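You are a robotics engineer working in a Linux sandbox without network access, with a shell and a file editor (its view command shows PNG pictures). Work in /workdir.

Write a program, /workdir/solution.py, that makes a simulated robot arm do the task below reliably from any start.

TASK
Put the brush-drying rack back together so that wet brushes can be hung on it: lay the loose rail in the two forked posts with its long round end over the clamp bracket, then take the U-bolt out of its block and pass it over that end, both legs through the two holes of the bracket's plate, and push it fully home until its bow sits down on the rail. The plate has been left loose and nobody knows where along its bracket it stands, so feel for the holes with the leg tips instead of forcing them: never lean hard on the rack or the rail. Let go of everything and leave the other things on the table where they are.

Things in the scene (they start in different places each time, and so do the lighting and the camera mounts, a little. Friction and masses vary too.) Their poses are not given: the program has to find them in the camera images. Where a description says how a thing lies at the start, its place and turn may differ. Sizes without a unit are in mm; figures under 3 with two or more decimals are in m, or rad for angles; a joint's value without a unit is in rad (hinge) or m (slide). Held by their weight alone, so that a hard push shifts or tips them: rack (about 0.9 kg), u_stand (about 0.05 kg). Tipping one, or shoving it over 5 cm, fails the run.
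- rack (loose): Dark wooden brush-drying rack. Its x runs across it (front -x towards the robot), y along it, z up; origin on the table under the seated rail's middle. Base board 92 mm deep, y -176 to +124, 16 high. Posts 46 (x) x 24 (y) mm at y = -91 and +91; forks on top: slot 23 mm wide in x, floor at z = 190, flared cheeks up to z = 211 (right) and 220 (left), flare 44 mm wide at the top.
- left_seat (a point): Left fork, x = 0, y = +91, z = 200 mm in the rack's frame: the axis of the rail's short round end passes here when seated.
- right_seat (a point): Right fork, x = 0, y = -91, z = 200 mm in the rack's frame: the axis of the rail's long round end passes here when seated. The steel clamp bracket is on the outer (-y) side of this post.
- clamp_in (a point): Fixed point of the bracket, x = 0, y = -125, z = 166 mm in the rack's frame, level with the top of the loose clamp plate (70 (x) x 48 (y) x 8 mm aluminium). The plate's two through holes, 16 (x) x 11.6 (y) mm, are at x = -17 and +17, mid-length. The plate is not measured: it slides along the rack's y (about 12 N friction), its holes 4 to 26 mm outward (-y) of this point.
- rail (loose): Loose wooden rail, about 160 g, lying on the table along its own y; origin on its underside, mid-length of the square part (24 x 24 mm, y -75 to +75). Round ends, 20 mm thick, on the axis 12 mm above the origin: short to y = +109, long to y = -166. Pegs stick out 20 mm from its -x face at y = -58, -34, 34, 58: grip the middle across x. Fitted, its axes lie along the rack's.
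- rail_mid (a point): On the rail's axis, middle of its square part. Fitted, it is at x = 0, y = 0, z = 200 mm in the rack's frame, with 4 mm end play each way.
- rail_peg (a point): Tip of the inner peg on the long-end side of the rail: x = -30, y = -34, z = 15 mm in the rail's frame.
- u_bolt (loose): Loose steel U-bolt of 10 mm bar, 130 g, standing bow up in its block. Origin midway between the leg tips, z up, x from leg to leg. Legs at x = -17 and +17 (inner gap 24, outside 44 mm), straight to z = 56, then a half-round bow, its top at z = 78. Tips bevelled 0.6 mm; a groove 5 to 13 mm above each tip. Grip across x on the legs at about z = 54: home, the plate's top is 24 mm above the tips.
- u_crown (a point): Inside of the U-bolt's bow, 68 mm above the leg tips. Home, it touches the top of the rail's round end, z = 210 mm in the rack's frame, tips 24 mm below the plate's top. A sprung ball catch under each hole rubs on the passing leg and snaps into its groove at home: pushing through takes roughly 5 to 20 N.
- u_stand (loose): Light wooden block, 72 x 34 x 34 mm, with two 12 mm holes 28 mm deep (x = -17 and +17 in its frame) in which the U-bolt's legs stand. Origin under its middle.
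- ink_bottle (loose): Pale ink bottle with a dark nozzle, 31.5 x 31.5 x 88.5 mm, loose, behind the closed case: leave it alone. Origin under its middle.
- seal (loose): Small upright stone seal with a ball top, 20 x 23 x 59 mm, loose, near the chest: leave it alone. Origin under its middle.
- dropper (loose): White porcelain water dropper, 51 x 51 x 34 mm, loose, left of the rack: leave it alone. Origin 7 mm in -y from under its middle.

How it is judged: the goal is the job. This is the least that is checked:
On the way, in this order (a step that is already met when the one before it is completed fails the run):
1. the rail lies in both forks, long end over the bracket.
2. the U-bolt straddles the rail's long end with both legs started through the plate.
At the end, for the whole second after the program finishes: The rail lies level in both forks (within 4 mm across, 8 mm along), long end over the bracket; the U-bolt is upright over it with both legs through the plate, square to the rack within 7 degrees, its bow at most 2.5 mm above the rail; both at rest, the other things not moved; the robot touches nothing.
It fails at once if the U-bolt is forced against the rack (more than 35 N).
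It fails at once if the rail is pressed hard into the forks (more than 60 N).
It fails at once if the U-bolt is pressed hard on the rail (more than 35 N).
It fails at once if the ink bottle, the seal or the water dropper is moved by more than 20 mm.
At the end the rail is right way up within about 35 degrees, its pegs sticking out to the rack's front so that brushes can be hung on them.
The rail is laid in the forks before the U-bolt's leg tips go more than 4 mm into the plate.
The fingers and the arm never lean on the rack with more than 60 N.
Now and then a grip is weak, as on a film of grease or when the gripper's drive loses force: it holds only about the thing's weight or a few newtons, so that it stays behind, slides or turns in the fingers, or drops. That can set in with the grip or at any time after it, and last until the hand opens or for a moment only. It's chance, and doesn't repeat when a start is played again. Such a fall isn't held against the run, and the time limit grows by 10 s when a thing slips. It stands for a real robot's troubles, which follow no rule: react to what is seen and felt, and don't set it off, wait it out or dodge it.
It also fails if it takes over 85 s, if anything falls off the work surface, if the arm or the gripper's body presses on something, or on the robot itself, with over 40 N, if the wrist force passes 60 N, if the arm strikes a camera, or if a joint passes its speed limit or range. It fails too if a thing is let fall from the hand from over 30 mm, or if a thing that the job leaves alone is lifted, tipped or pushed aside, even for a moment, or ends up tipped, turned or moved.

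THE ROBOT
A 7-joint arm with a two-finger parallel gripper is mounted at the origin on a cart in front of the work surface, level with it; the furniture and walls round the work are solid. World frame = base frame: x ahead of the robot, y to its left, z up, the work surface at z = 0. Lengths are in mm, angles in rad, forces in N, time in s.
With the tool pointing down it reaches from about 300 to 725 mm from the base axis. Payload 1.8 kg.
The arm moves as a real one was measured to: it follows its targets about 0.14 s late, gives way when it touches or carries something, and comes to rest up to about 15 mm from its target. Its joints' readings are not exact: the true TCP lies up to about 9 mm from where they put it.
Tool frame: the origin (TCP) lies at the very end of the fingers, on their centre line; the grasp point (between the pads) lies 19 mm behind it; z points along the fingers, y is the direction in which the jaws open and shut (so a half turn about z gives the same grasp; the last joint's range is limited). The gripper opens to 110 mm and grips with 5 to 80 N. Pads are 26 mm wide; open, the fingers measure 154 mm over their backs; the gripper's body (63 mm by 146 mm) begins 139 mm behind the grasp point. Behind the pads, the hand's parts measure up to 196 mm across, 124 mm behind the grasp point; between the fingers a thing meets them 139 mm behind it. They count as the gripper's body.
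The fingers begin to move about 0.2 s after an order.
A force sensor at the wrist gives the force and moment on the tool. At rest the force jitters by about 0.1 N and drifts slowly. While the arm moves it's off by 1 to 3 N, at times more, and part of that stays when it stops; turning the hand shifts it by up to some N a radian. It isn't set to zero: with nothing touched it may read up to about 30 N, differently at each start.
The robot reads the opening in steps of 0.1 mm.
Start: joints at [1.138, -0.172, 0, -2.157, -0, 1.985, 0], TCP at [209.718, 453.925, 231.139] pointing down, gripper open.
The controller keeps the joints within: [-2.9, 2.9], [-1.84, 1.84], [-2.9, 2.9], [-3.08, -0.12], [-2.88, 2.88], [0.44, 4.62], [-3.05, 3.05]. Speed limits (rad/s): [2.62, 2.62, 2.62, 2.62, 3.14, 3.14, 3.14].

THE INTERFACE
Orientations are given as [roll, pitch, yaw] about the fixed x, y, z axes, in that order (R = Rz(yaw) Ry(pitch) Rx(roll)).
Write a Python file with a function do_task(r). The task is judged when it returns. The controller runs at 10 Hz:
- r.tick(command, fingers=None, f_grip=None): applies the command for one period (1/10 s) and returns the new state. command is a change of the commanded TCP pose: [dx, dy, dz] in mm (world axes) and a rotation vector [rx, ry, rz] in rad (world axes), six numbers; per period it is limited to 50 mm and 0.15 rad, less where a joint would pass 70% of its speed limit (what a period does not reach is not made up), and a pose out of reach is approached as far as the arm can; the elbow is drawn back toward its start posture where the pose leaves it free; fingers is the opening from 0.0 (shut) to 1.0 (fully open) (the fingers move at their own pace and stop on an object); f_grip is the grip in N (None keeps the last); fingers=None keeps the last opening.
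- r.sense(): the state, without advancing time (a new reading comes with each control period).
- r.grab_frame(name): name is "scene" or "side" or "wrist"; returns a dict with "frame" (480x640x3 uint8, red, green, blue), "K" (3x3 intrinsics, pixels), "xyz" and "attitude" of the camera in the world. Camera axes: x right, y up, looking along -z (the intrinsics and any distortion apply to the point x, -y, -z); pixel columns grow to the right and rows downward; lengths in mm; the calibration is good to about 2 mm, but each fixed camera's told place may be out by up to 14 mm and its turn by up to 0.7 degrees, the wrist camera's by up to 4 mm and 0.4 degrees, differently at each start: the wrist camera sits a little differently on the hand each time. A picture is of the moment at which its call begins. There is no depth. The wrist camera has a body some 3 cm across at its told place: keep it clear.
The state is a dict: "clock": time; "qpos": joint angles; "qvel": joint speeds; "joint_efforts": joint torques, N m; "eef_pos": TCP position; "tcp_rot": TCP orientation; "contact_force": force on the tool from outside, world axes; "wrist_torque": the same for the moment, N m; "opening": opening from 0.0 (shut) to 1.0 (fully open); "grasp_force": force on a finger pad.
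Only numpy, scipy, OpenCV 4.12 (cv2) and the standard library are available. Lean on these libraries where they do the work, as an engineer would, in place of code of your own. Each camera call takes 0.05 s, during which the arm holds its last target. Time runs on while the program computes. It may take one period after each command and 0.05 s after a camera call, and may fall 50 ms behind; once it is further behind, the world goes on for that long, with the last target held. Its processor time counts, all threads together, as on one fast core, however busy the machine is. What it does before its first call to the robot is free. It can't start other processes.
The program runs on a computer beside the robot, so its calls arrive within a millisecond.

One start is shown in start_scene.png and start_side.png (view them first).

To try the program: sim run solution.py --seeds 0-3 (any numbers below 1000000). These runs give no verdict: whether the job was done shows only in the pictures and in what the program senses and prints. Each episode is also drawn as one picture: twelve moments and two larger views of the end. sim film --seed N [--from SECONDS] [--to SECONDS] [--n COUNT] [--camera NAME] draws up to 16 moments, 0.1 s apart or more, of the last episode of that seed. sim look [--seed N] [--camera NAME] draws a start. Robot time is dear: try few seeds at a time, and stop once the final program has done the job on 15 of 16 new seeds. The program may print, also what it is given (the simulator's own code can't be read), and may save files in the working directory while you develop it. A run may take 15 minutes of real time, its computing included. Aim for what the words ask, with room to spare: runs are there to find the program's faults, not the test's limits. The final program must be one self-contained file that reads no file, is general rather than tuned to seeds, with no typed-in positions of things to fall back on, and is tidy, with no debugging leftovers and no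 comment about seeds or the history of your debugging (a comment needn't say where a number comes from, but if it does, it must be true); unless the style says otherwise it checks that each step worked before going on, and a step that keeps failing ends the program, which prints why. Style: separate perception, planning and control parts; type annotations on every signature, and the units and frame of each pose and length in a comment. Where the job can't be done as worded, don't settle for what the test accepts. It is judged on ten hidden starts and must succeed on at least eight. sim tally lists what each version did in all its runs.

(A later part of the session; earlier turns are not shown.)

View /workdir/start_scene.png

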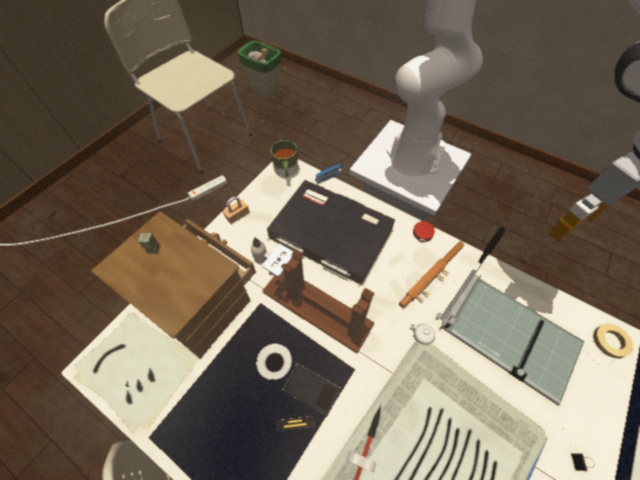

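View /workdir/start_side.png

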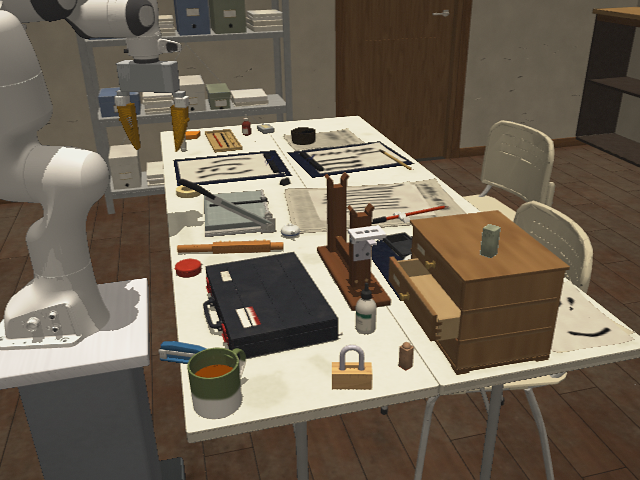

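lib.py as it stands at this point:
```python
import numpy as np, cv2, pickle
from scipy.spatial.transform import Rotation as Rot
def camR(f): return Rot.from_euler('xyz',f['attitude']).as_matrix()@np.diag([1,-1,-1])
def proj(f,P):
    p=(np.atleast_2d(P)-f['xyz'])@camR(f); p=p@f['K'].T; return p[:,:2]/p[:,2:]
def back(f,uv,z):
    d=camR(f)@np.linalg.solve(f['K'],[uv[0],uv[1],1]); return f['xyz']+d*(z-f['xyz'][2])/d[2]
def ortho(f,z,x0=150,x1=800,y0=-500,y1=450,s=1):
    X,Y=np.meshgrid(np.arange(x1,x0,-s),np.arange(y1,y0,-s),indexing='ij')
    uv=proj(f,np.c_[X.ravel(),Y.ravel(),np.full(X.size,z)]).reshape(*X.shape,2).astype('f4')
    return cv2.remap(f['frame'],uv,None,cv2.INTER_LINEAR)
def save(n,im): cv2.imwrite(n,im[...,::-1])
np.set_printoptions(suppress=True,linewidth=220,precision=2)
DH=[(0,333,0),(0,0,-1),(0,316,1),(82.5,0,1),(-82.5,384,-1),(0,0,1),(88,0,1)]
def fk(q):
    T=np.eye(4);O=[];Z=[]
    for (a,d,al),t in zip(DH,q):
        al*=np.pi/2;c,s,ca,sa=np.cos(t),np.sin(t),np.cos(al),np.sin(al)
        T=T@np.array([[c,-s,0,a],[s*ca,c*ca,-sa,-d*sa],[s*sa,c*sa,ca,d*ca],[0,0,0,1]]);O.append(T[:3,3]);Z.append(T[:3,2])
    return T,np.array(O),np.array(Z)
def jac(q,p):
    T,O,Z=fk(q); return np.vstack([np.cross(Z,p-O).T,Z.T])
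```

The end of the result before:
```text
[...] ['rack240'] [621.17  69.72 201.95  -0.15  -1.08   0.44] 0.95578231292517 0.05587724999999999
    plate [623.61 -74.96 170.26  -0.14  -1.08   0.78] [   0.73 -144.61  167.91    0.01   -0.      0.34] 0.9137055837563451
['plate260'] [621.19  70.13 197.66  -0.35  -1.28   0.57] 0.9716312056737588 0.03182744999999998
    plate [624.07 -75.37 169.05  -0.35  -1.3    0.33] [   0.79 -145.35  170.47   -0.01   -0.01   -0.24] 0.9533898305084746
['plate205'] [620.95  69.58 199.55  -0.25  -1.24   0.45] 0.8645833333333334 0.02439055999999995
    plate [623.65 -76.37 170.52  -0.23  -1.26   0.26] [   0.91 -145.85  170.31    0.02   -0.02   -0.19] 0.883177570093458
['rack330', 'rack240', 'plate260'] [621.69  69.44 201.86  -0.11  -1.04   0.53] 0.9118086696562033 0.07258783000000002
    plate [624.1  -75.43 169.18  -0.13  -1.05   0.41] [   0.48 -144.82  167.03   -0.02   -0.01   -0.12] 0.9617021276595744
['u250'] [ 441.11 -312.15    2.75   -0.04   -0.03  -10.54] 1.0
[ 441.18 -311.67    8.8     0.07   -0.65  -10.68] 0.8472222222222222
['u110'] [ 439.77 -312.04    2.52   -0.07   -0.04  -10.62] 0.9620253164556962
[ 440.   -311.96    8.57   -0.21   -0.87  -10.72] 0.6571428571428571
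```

```bash
cd /workdir; cat > src/c_perc2.py <<'E'
ON_TABLE = (15, 15, 6, 0.008, 0.008, 0.1)  # doubt (mm, rad) about a standing thing seen only roughly


def measure_rack(views: Sequence[View], rough: Array) -> Array:
    """Pose of the rack (mm, world) from wrist views."""
    guess = snap(views[0], RACK, wood(views[0].image), turned([rough], (-0.05, 0, 0.05)), 35, BRACKET)[0].pose
    fit = fit_outline(views, RACK, wood, guess, ON_TABLE, placed(BRACKET, guess), (16, 12, 8, 5, 3, 2, 2))
    return required(fit, 0.55, "rack")


def measure_plate(view: View, guess: Array, travel: float, cover: Sequence[Array] = ()) -> Fit:
    """Pose of the plate (mm, world), looked for up to `travel` mm either way along its bracket."""
    starts = [guess @ pose((0, y, 0)) for y in np.linspace(-travel, travel, 2 * int(travel / 3) + 1)]
    fits = [fit_outline([view], PLATE, aluminium, start, (2, 3, 0.3, 0.001, 0.001, 0.01), cover, (5, 3, 2))
            for start in starts]
    return max(fits, key=lambda fit: fit.support)


def measure_rail(views: Sequence[View], rough: Array) -> Array:
    """Pose of the lying rail (mm, world) from wrist views."""
    guess = snap(views[0], RAIL, wood(views[0].image), turned([rough], (-0.04, 0, 0.04)), 35)[0].pose
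    return required(fit_outline(views, RAIL, wood, guess, ON_TABLE), 0.55, "rail")


def measure_block(views: Sequence[View], rough: Array) -> Array:
    """Pose of the U-bolt's block (mm, world) from wrist views."""
    guess = snap(views[0], BLOCK, wood(views[0].image), turned([rough], np.linspace(-0.5, 0.5, 11)), 35)[0].pose
    bolt = placed(BOLT, guess @ pose((0, 0, BOLT_IN_BLOCK_Z)))
    return required(fit_outline(views, BLOCK, wood, guess, (15, 15, 6, 0.003, 0.003, 0.1), bolt), 0.5, "block")


def measure_standing_bolt(views: Sequence[View], guess: Array, sunk: float) -> Fit:
    """Pose (mm, world) of the U-bolt where it stands with `sunk` mm of its legs out of sight."""
    visible = [np.maximum(part, (-np.inf, -np.inf, sunk)) for part in BOLT]
    return fit_outline(views, visible, steel, guess, (1, 1, 0.3, 0.02, 0.002, 0.03), reaches=(5, 3, 2, 2))


def measure_held_rail(view: View, held: Array) -> Fit:
    """Pose of the rail (mm, world) in the fingers, where it was last at `held` (mm, tool frame)."""
    return fit_outline([view], RAIL, wood, view.tool @ held, (0.5, 4, 4, 0.1, 0.003, 0.01))


def measure_held_bolt(view: View, held: Array) -> Fit:
    """Pose of the U-bolt (mm, world) in the fingers, where it was last at `held` (mm, tool frame)."""
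    return fit_outline([view], BOLT, steel, view.tool @ held, (0.3, 2, 1, 0.04, 0.002, 0.04), reaches=(5, 3, 2, 2))


class Cameras:
    """Takes pictures, and corrects the wrist camera's mount by the fingertips that it sees."""

    def __init__(self, robot: Any) -> None:
        self.robot = robot
        state, shot = robot.sense(), robot.grab_frame("wrist")
        tool = pose(state["eef_pos"], state["tcp_rot"])
        self.told_mount = np.linalg.inv(tool) @ self.told_pose(shot)  # mm, tool frame
        self.mount = self.told_mount  # mm, tool frame

    @staticmethod
    def told_pose(shot: dict[str, Any]) -> Array:
        """The camera's stated pose (mm, world), with z along the line of sight."""
        return pose(shot["xyz"], shot["attitude"]) @ pose(rpy=(np.pi, 0, 0))

    def look(self, name: str = "wrist") -> View:
        """Take a picture."""
        state, shot = self.robot.sense(), self.robot.grab_frame(name)
        camera, tool = self.told_pose(shot), pose(state["eef_pos"], state["tcp_rot"])
        if name == "wrist":
            tool = camera @ np.linalg.inv(self.told_mount)
            camera = tool @ self.mount
        hand = placed(hand_shape(state["opening"] * FULL_OPENING), tool)
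        return View(white_balanced(shot["frame"]), shot["K"], camera, tool, hand)

    def calibrate(self, views: Sequence[View]) -> None:
        """Correct the mount, and these wrist views of the fully open fingers with it."""
        roots = [np.array([(x, side * y, z) for y, z in ((54, -38), (79, -38), (105, -120), (54, -120))
                           for x in (-15, 15)]) for side in (-1, 1)]  # mm, tool frame: beyond the wedges
        in_tool = [View(view.image, view.intrinsics, self.told_mount, np.eye(4), roots) for view in views]
        fit = fit_outline(in_tool, fingertip_shape(FULL_OPENING), wood, np.eye(4), (3, 3, 3, 0.001, 0.001, 0.004),
                          reaches=(14, 10, 6, 3, 2, 2))
        self.mount = np.linalg.inv(required(fit, 0.5, "gripper")) @ self.told_mount
        for view in views:
            view.camera = view.tool @ self.mount


E
cat > src/d_plan.py <<'E'
# ======================================================================================
# Planning
# ======================================================================================

TRAVEL_Z = 275.0  # mm, world: TCP height at which the hand and its load clear the rack


def raised(frame: Array, height: float) -> Array:
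    """A pose (mm, world) moved straight up by `height` mm."""
    return pose(height * UP) @ frame


def at_height(frame: Array, z: float) -> Array:
    """A pose (mm, world) moved straight up or down to `z` (mm, world)."""
    return raised(frame, z - frame[2, 3])


def hand_down(xyz: Vector, side: int) -> Array:
    """TCP pose (mm, a thing's frame) pointing down with the jaws across the thing's x and
    the camera towards its +y (side 1) or its -y (side -1)."""
    return pose(xyz, (np.pi, 0, side * np.pi / 2))


def wrist_turn(tool: Array) -> float:
    """Heading of the hand (rad) from the direction in which the arm reaches to a TCP pose (mm, world)."""
    return wrapped(yaw_of(tool) - np.arctan2(tool[1, 3], tool[0, 3]))


def easier_side(thing: Array) -> int:
    """The camera side that turns the wrist least for a thing at this pose (mm, world)."""
    return min((-1, 1), key=lambda side: abs(wrist_turn(thing @ hand_down((0, 0, 0), side))))


def rack_viewpoints(rack: Array, side: int) -> list[Array]:
    """TCP poses (mm, world) that put the wrist camera over the rack's middle and over its plate."""
    return [rack @ hand_down((0, y - 64 * side, z), side) for y, z in ((30 * side, 300), (-140, TRAVEL_Z))]


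def rail_grasp(rail: Array) -> Array:
    """TCP pose (mm, world) on the rail: between the inner pegs, towards its centre of mass."""
    return rail @ hand_down((0, -11, -8), easier_side(rail))


def bolt_grasp(bolt: Array) -> Array:
    """TCP pose (mm, world) on the upright U-bolt, with the camera on its -y side."""
    return bolt @ hand_down((0, 0, BOLT_GRIP_Z - PAD_DEPTH), -1)


def squared_to(thing: Array, rack: Array) -> Array:
    """Pose (mm, world) of a standing thing with two like sides, upright as the rack is and facing most its way."""
    turn = wrapped(2 * (yaw_of(thing) - yaw_of(rack))) / 2
    return pose(thing[:3, 3] - rack[:3, 3]) @ rack @ pose(rpy=(0, 0, turn))


def centred(held: Array) -> Array:
    """A thing's pose (mm, tool frame) once the closing jaws have centred it."""
    return pose((0, -held[1, 3], 0)) @ held


def trajectory(waypoints: Sequence[Array], speed: float, period: float) -> list[Array]:
    """Smooth TCP poses (mm, world), one per period, along waypoints at a mean `speed` (mm/s).

    Each leg starts a little before the last one ends, and the hand never turns through its limit.
    """
    points = []
    for waypoint in waypoints:
        heading = wrist_turn(waypoint) + np.arctan2(waypoint[1, 3], waypoint[0, 3])
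        tilt = motion_between(pose(rpy=(np.pi, 0, heading)), waypoint)[3:]
        points.append(np.concatenate([waypoint[:3, 3], tilt, [heading]]))
    legs = np.diff(points, axis=0)
    length = np.maximum(np.linalg.norm(legs[:, :3], axis=1) / speed, np.linalg.norm(legs[:, 3:], axis=1) / 0.85)
    spans = np.maximum(np.maximum(length, np.sqrt(length)), 2 * period)
    overlaps = 0.3 * np.minimum(spans[:-1], spans[1:])
    starts = np.concatenate([[0], np.cumsum(spans[:-1] - overlaps)])
    times = np.arange(period, starts[-1] + spans[-1] + period, period)
    progress = 0.5 - 0.5 * np.cos(np.pi * np.clip((times[:, None] - starts) / spans, 0, 1))
    return [displaced(pose(rpy=(np.pi, 0, point[6])), point[:6]) for point in points[0] + progress @ legs]


def route_over(start: Array, goal: Array) -> list[Array]:
    """Waypoints (mm, world) up to travel height, across, and down to the goal."""
    if np.linalg.norm(goal[:2, 3] - start[:2, 3]) < 40:
        return [goal]
    climb = [at_height(start, TRAVEL_Z)] if start[2, 3] < TRAVEL_Z - 10 else []
    descent = [at_height(goal, TRAVEL_Z)] if goal[2, 3] < TRAVEL_Z - 10 else []
    return [*climb, *descent, goal]


E
cat > src/e_ctrl.py <<'E'
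# ======================================================================================
# Control
# ======================================================================================

PERIOD = 0.1  # s
LAG = 0.22  # s for which the arm runs on towards a target
# Link offsets a and d (m) and twists (quarter turns), modified Denavit-Hartenberg form.
LINKS = ((0, 0.333, 0), (0, 0, -1), (0, 0.316, 1), (0.0825, 0, 1), (-0.0825, 0.384, -1), (0, 0, 1), (0.088, 0, 1))
FLANGE, TOOL = 0.107, 0.3483  # m along the last joint's axis
# The arm gives way like joint springs (N m/rad) and a spring at the flange (N/m, N m/rad), with dry friction.
JOINT_SPRINGS = np.array([40.0, 30, 50, 25, 35, 25, 10])
FLANGE_SPRING = np.array([400.0, 400, 400, 15, 15, 15])
FRICTION = np.array([1.2, 1.3, 1.0, 1.0, 0.6, 0.37, 0.37])  # N m
SAG = np.array([0, -1.3, 0, 0.7, 0, 0, 0])  # N m that hold the empty hand up
STICK_BAND = 0.002 * np.array([1, 1, 1, 1.5, 3, 3, 5])  # rad of error at which friction is fought in full


def jacobians(angles: Array) -> tuple[Array, Array]:
    """Geometric Jacobians (m, rad, world axes) of the TCP and of the flange."""
    frame, frames = np.eye(4), []
    for (a, d, twist), angle in zip(LINKS, angles):
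        frame = frame @ pose((a, 0, 0), (twist * np.pi / 2, 0, 0)) @ pose((0, 0, d), (0, 0, angle))
        frames.append(frame)
    axes, origins = np.array(frames)[:, :3, 2], np.array(frames)[:, :3, 3]
    tool, flange = (np.vstack([np.cross(axes, transform(frame, (0, 0, z)) - origins).T, axes.T])
                    for z in (TOOL, FLANGE))
    return tool, flange


class Arm:
    """Drives the soft arm to within a millimetre, by leading its target against friction and load."""

    def __init__(self, robot: Any) -> None:
        self.robot = robot
        self.state = robot.sense()
        self.goal = self.tool  # mm, world: where the TCP should be
        self.commanded = self.tool  # mm, world: the target that the robot has been given
        self.torque = SAG.copy()  # N m asked of each joint's spring
        self.load = 0.0  # N, weight carried
        self.push = 0.0  # N asked for downwards
        self.zero = self.state["contact_force"]  # N, world axes: reading with nothing touched
        self.opening, self.grip = FULL_OPENING, 40.0  # mm and N, as ordered

    @property
    def tool(self) -> Array:
        """Measured TCP pose (mm, world)."""
        return pose(self.state["eef_pos"], self.state["tcp_rot"])

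    @property
    def height(self) -> float:
        """Measured TCP height (mm, world)."""
        return float(self.state["eef_pos"][2])

    @property
    def force(self) -> Array:
        """Force on the tool (N, world axes) since the last tare."""
        return self.state["contact_force"] - self.zero

    @property
    def gap(self) -> float:
        """Measured opening (mm)."""
        return self.state["opening"] * FULL_OPENING

    def step(self, goal: Array, pressing: bool = False) -> None:
        """One control period towards a TCP pose (mm, world); while pressing, height is left to `push`."""
        self.state = self.robot.sense()
        tool_jacobian, flange_jacobian = jacobians(self.state["qpos"])
        stiffness = np.diag(JOINT_SPRINGS) + flange_jacobian.T * FLANGE_SPRING @ flange_jacobian
        jacobian = tool_jacobian * np.array([1e3, 1e3, 1e3, 1, 1, 1])[:, None]
        inverse = np.linalg.pinv(jacobian)
        advance = motion_between(self.goal, goal)
        velocity = jacobian @ self.state["qvel"]
        pace = np.maximum(np.abs(advance) / PERIOD, np.abs(velocity) / 2)
        if np.linalg.norm(pace[:3]) > 70 or np.linalg.norm(pace[3:]) > 0.25:
            self.torque += 0.5 * (SAG + 0.5 * FRICTION * np.tanh(inverse @ advance / 0.002) - self.torque)
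        else:
            error = motion_between(self.tool, goal) - LAG * velocity
            if pressing:
                error[2] = 0
            error = inverse @ error
            self.torque += 0.2 * FRICTION * np.clip(error / STICK_BAND, -1, 1) + 0.4 * stiffness @ error
            self.torque = np.clip(self.torque, SAG - 2.6 * FRICTION, SAG + 2.6 * FRICTION)
        torque = self.torque + tool_jacobian[2] * (self.load - self.push)
        target = displaced(goal, jacobian @ np.linalg.solve(stiffness, torque))
        command = motion_between(self.commanded, target)
        command /= max(1, np.linalg.norm(command[:3]) / 49, np.linalg.norm(command[3:]) / 0.148,
                       np.abs(inverse @ command).max() / 0.165)
        self.state = self.robot.tick(command, fingers=self.opening / FULL_OPENING, f_grip=self.grip)
        self.goal, self.commanded = goal, displaced(self.commanded, command)

    def move(self, waypoints: Sequence[Array], speed: float = 280.0,
             watch: Optional[Callable[[], None]] = None) -> None:
        """Move along TCP poses (mm, world) at a mean `speed` (mm/s), calling `watch` every period."""
        for goal in trajectory([self.goal, *waypoints], speed, PERIOD):
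            self.push *= 0.3
            self.step(goal)
            if watch:
                watch()
        self.push = 0.0

    def settle(self, tolerance: float = 0.8) -> None:
        """Wait until the TCP rests within `tolerance` mm of its goal, or as near as it comes."""
        for _ in range(20):
            before = self.tool
            self.step(self.goal)
            error, moved = (np.linalg.norm(motion_between(self.tool, other) * (1, 1, 1, 100, 100, 100))
                            for other in (self.goal, before))
            if error < tolerance and moved < 0.6 * tolerance:
                return
        if error > tolerance + 4:
            raise StepFailed(f"the arm stays {error:.0f} mm from its goal")

    def tare(self) -> None:
        """Take the present force reading, at rest, as zero."""
        readings = [self.state["contact_force"]]
        for _ in range(2):
            self.step(self.goal)
            readings.append(self.state["contact_force"])
        self.zero = np.mean(readings, axis=0)

    def set_fingers(self, opening: float) -> None:
        """Order an opening (mm) and wait until the fingers stop."""
        self.opening = opening
        for count in range(15):
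            before = self.gap
            self.step(self.goal)
            if count >= 3 and abs(self.gap - before) < 0.3:
                return

    def press(self, over: Array, speed: float, limit: float) -> None:
        """One period of going down through the TCP pose `over` (mm, world) at up to `speed` mm/s,
        with a contact force of at most about `limit` N."""
        before = self.height
        self.step(at_height(over, max(self.goal[2, 3] - speed * PERIOD, before - 1 - 0.3 * speed)), pressing=True)
        shortfall = 1 - (before - self.height) / (speed * PERIOD)
        self.push += min(0.8 * shortfall, 0.4 * (limit - self.force[2]))
        self.push = float(np.clip(self.push, -4, limit + 5))

    def yielded(self, over: Array) -> Array:
        """A TCP pose (mm, world) eased sideways along the force on the tool."""
        sideways = self.force * (1, 1, 0)
        excess = sideways - np.clip(sideways, -1, 1)
        return pose(np.clip(0.3 * excess, -0.6, 0.6)) @ over

    def touch_down(self, floor: float, speed: float, force: float) -> bool:
        """Go down until something bears `force` N (True) or the TCP is at `floor` (mm, world; False)."""
        over, borne = self.goal, 0
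        for _ in range(int((self.height - floor) / (speed * PERIOD)) + 30):
            before = self.height
            over = self.yielded(over)
            self.press(over, speed, force + 1)
            borne = borne + 1 if self.force[2] > force and before - self.height < 0.3 else 0
            if borne >= 2 or self.height < floor:
                break
        return borne >= 2

    def relax(self) -> None:
        """Stop pushing and stay here."""
        self.goal, self.push, self.torque = self.tool, 0.0, SAG.copy()


E
cat > src/f_job.py <<'E'
# ======================================================================================
# The job
# ======================================================================================

class Job:
    def __init__(self, robot: Any) -> None:
        self.arm = Arm(robot)
        self.cameras = Cameras(robot)

    def run(self) -> None:
        arm, look = self.arm, self.cameras.look
        inv=np.linalg.inv
        fixed = [look("scene"), look("side")]
        rack, rail, block = spot_rack(fixed[0]), spot_rail(fixed[0]), spot_block(fixed)
        views = []
        for vp in rack_viewpoints(rack, easier_side(rail)):
            arm.move(route_over(arm.goal, vp)); arm.settle(4); views.append(look())
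        self.cameras.calibrate(views)
        note('mount',self.cameras.mount@inv(self.cameras.told_mount))
        rack = measure_rack(views, rack)
        plate = required(measure_plate(views[1], rack @ pose((0, -140, PLATE_Z)), 11), .5, 'plate')
        note('plate in rack',inv(rack)@plate)
        arm.opening=64
        arm.move(route_over(arm.goal, raised(rail_grasp(rail), 150))); arm.settle(4)
        views=[look()]; rail=measure_rail(views, rail)
        arm.move([raised(rail_grasp(rail), 40)]); arm.settle(2)
        views.append(look()); rail=measure_rail(views, rail)
        arm.move([rail_grasp(rail)],60); arm.settle(1); arm.tare()
        arm.set_fingers(0); held=centred(inv(arm.tool)@rail); note('held',held,arm.gap,arm.force)
        arm.load=1.6
        arm.move([raised(arm.goal,20)],60); arm.settle(3)
        v=look(); held=inv(v.tool)@measure_held_rail(v,held).pose; note('held',held,arm.force)
        seat=rack@pose((0,0,SEAT_Z))
        arm.move(route_over(arm.goal, raised(seat@inv(held),40))); arm.settle(2)
        v=look(); held=inv(v.tool)@measure_held_rail(v,held).pose; note('held',held,arm.force)
        goal=seat@inv(held)
        arm.move([raised(goal,30)],60); arm.settle(); arm.tare()
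        note('touch',arm.touch_down(goal[2,3]-8,25,3.5),inv(rack)@arm.tool@held,arm.force)
        arm.load=0; arm.relax(); arm.set_fingers(64)
        arm.move([at_height(arm.goal,TRAVEL_Z)]); arm.settle(4)
        v=look(); f=fit_outline([v],RAIL,wood,seat,(2,4,3,.05,.1,.02)); note('seated',inv(rack)@f.pose)
        rail=f.pose
        block=squared_to(block,rack); up=pose((0,0,BOLT_IN_BLOCK_Z))
        arm.move(route_over(arm.goal, raised(bolt_grasp(block@up),150))); arm.settle(4)
        views=[look()]; block=measure_block(views,block)
        arm.move([raised(bolt_grasp(block@up),50)]); arm.settle(2)
        views.append(look()); block=measure_block(views,block)
        bolt=measure_standing_bolt(views[1:],block@up,28).pose; note('bolt in block',inv(block)@bolt)
        arm.move([bolt_grasp(bolt)],70); arm.settle(); arm.tare()
        arm.set_fingers(0); held=centred(inv(arm.tool)@bolt); note('held',held,arm.gap,arm.force)
        arm.load=1.3
        arm.move([raised(arm.goal,40)],40); arm.settle(3)
        v=look(); h=inv(v.tool)@measure_held_bolt(v,held).pose; note('held',h,arm.force)
        held=h
        arm.move(route_over(arm.goal, raised(plate@inv(held),52))); arm.settle(1.5)
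        v=look(); h=inv(v.tool)@measure_held_bolt(v,held).pose; note('held',h,arm.force)
        p=measure_plate(v,plate,3,placed(RAIL,rail)+placed(BOLT,v.tool@held)).pose; note('plate',inv(plate)@p); plate=p
        off=pose((0,-3,0))
        arm.move([raised(plate@off@inv(held),48)],40); arm.settle(); arm.tare()
        z0=(plate@inv(held))[2,3]
        arm.touch_down(z0+9,35,2)
        note('touch',arm.touch_down(z0-6,12,2),inv(plate)@arm.tool@held,arm.force)
        z0=arm.height
        v=look(); look('side'); h=inv(v.tool)@measure_held_bolt(v,held).pose; note('held',h,arm.force)
        p=measure_plate(v,plate,3,placed(RAIL,rail)+placed(BOLT,v.tool@held)).pose; note('plate',inv(plate)@p)
        for y in np.arange(-3,6,.35):
            arm.press(plate@pose((0,y,0))@inv(held),12,2.5)
            note('s',y,inv(plate)@arm.tool@held,arm.force,arm.push)
            if arm.height<z0-1.5:break
        else: return
        over=pose((arm.tool-arm.goal)[:3,3])@arm.goal
        for i in range(70):
            over=arm.yielded(over); arm.press(over,10,24)
            note('p',z0-arm.height,inv(plate)@arm.tool@held,arm.force,arm.push)
            if arm.height<z0-25:break
        look('side');look()
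        arm.load=0; arm.relax(); arm.set_fingers(64)
        arm.move([at_height(arm.goal,TRAVEL_Z)],150); arm.settle(4)
        look('side');look()


def do_task(r: Any) -> None:
    """Do the job, or say why it could not be done."""
    try:
        Job(r).run()
    except StepFailed as failure:
        print(f"Stopped: {failure}.")
E
cat > src/z_dev.txt <<'E'


import pickle as _pk, traceback as _tb
np.set_printoptions(suppress=True,linewidth=200,precision=2)
_L={'s':[],'f':[],'fits':[],'notes':[]}
def _pp(a):
    if isinstance(a,np.ndarray) and a.shape==(4,4): return np.r_[a[:3,3],Rotation.from_matrix(a[:3,:3]).as_euler('xyz',degrees=True)].round(1)
    if isinstance(a,float): return round(float(a),2)
    if isinstance(a,np.ndarray): return a.round(1)
    return a
def note(*a): print(f"{_R.sense()['clock']:.1f}",*[_pp(x) for x in a])
class _Rec:
    def __init__(s,r): s.r=r
    def sense(s): return s.r.sense()
    def tick(s,c,**k):
        o=s.r.tick(c,**_inject(s.r,k)); _L['s'].append(dict(o,cmd=c,**k)); return o
    def grab_frame(s,n):
        st=s.r.sense(); f=s.r.grab_frame(n); _L['f'].append((n,st,f)); return f
def _inject(r,k): return k
_fo=fit_outline
def fit_outline(views,shape,colour,guess,doubt,cover=(),reaches=(8,5,3,2,2)):
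    f=_fo(views,shape,colour,guess,doubt,cover,reaches)
    _L['fits'].append(dict(t=_R.sense()['clock'],views=[(getattr(v,'idx',None),v.camera,v.tool,v.hand) for v in views],shape=shape,guess=guess,pose=f.pose,support=f.support,cover=cover,colour=colour.__name__))
    return f
_lk=Cameras.look
def _look(self,name='wrist'):
    v=_lk(self,name); v.idx=len(_L['f'])-1; _L['mount']=(self.told_mount,self.mount); return v
Cameras.look=_look
_do=do_task
def do_task(r):
    global _R
    _R=_Rec(r)
    try: _do(_R)
    except Exception: print(_tb.format_exc()[-900:])
    finally:
        k=[f for n,s,f in _L['f'] if n=='scene'][0]['xyz'][0]
        print('log',f'{k:.2f}'); _pk.dump(_L,open(f'd/run_{k:.2f}.pkl','wb'))
E
cat > mk.sh <<'E'
cat src/[a-f]_*.py > solution.py; cat solution.py src/z_dev.txt $1 > trial.py
E
sh mk.sh; python3 -c "
from lib import *
o=pickle.load(open('d/st_887.715.pkl','rb'))
def tri(a,b):
  A=[];B=[]
  for f,uv in((o['scene'],a),(o['side'],b)):
    d=back(f,uv,0)-f['xyz'];d/=np.linalg.norm(d);P=np.eye(3)-np.outer(d,d);A.append(P);B.append(P@f['xyz'])
  return np.linalg.lstsq(np.vstack(A),np.hstack(B),rcond=None)[:2]
print('handle',tri((508,224),(179,179)),'case',tri((300,180),(228,332)),'drawer',tri((181,225),(434,318)),'chest',tri((148,219),(465,279)))
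"; sim run trial.py --seeds 0
```

```text
handle (array([247.22, 333.5 , 173.5 ]), array([8.63])) case (array([ 296.27, -224.39,   58.02]), array([60.85])) drawer (array([ 632.42, -373.65,  119.82]), array([0.])) chest (array([ 681.34, -390.28,  197.65]), array([53.65]))
seed 0: ran (45.62 s, 0.42 s of it while the program computed)
  peaks (forces smoothed over 0.04 s; joint_speed as a share of its limit): {'wrist_N': 5.01, 'joint_speed': 0.38}
  printed:
    5.6 mount [ 3.1 -0.6  2.8 -0.   0.   0.2]
    5.7 plate in rack [   0.5 -147.   166.3    0.     0.     0.2]
    11.9 held [ -11.3    0.    -7.4 -179.9   -0.   -89.9] 21.71 [ 0.2 -0.3 -0. ]
    13.0 held [ -12.1    0.2   -6.2 -179.4   -0.1  -89.9] [ 0.3 -0.1 -1.5]
    16.7 held [ -12.     0.1   -6.2 -179.2   -0.1  -89.9] [-0.4 -1.5 -1.7]
    20.9 touch True [  0.7   0.5 205.5   0.   -0.1   0. ] [-0.3  1.   4. ]
    22.7 seated [ -1.6   1.1 203.7   1.2 -13.6  -0.4]
    27.7 bolt in block [-0.2 -0.9  6.  -0.9 -0.  -0.6]
    31.2 held [  0.8   0.   35.1 180.   -0.  -90. ] 40.19 [ 0.6  0.2 -0.8]
    32.5 held [  -0.2    0.3   35.  -179.    -0.   -90.3] [-0.  -0.1 -1.2]
    36.4 held [  -0.4    0.3   34.9 -178.7   -0.   -91. ] [ 0.1 -1.  -1.5]
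    36.4 plate [ 0.6 -0.5  0.1 -0.   0.  -0.8]
    41.6 touch False [-0.2 -2.  -6.1  0.1  0.   0. ] [-1.   1.5  2.2]
    41.7 held [   0.     0.3   35.3 -179.    -0.   -90.8] [-1.   1.5  2.2]
    41.7 plate [ 0.1 -0.1  0.  -0.   0.  -0.5]
    41.8 s -3.0 [-0.2 -2.  -6.1  0.1  0.   0. ] [-1.2  1.4  2.4] 0.79
    41.9 s -2.65 [-0.2 -2.1 -6.3  0.1  0.   0. ] [-1.1  1.5  3. ] 0.59
    42.0 s -2.3 [-0.2 -2.  -6.5  0.1 -0.   0. ] [-1.1  1.7  2.8] 0.46
    42.1 s -1.95 [-0.1 -1.9 -6.5  0.1 -0.   0. ] [-1.3  1.4  3. ] 0.27
    42.2 s -1.6 [-0.1 -1.9 -6.5  0.  -0.   0. ] [-1.5  1.5  3.1] 0.04
    42.3 s -1.25 [-0.1 -1.8 -6.5  0.  -0.   0. ] [-1.5  1.   3. ] -0.15
    42.4 s -0.9 [-0.1 -1.7 -6.5  0.  -0.   0.1] [-1.8  0.7  2.9] -0.32
    42.5 s -0.55 [-0.1 -1.6 -6.5  0.  -0.   0.1] [-1.6  0.6  3.2] -0.59
    42.6 s -0.2 [-0.1 -1.5 -6.5  0.   0.   0.1] [-1.7  0.2  2.9] -0.77
    42.7 s 0.15 [-0.  -1.3 -6.5  0.   0.   0.1] [-1.7 -0.2  2.9] -0.92
    42.8 s 0.5 [-0.  -1.2 -6.5 -0.   0.   0.1] [-1.3 -0.4  2.2] -0.82
    42.9 s 0.85 [-0.  -0.9 -6.5 -0.   0.   0.1] [-1.7 -1.2  2.6] -0.84
    43.0 s 1.2 [-0.1 -0.5 -6.7 -0.   0.   0. ] [-1.2 -0.5  0.5] -0.17
    43.1 s 1.55 [ 0.2  0.9 -7.3 -0.  -0.   0. ] [-1.3 -1.6  3. ] -0.37
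    43.2 s 1.9 [ 0.1  0.8 -7.4 -0.1 -0.   0.1] [-0.8 -1.8  2.9] -0.54
    43.3 s 2.25 [ 0.1  0.6 -7.4 -0.1 -0.   0.1] [-0.9 -1.5  3. ] -0.72
    43.4 s 2.6 [ 0.1  1.  -7.4 -0.1 -0.   0.1] [-1.  -2.2  2.9] -0.87
    43.5 s 2.95 [ 0.1  1.1 -7.4 -0.1 -0.   0.1] [-0.8 -2.6  2.6] -0.93
    43.6 s 3.3 [ 0.1  1.3 -7.4 -0.1 -0.   0.1] [-0.5 -3.2  2.6] -0.96
    43.7 s 3.65 [ 0.1  1.6 -7.4 -0.1 -0.   0. ] [-0.9 -3.4  2.3] -0.88
    43.8 s 4.0 [ 0.2  2.6 -7.4 -0.1 -0.   0. ] [-0.3 -2.8  2.5] -0.88
    43.9 s 4.35 [ 0.2  3.7 -7.4 -0.1 -0.   0.1] [-0.2 -2.9  2.2] -0.75
    44.0 s 4.7 [ 0.1  4.2 -7.4 -0.1 -0.   0.1] [-0.2 -3.   2.3] -0.66
    44.1 s 5.05 [ 0.1  4.1 -7.4 -0.1 -0.   0.1] [ 0.1 -2.7  2.2] -0.55
    44.2 s 5.4 [ 0.1  4.1 -7.4 -0.1 -0.   0.1] [ 0.1 -2.9  2.1] -0.39
    44.3 s 5.75 [ 0.1  4.3 -7.4 -0.1 -0.   0. ] [-0.1 -3.4  2.4] -0.35
    log 887.71
seed 0 drawn, picture: /workdir/pics/film_18_0.png
1 run
```

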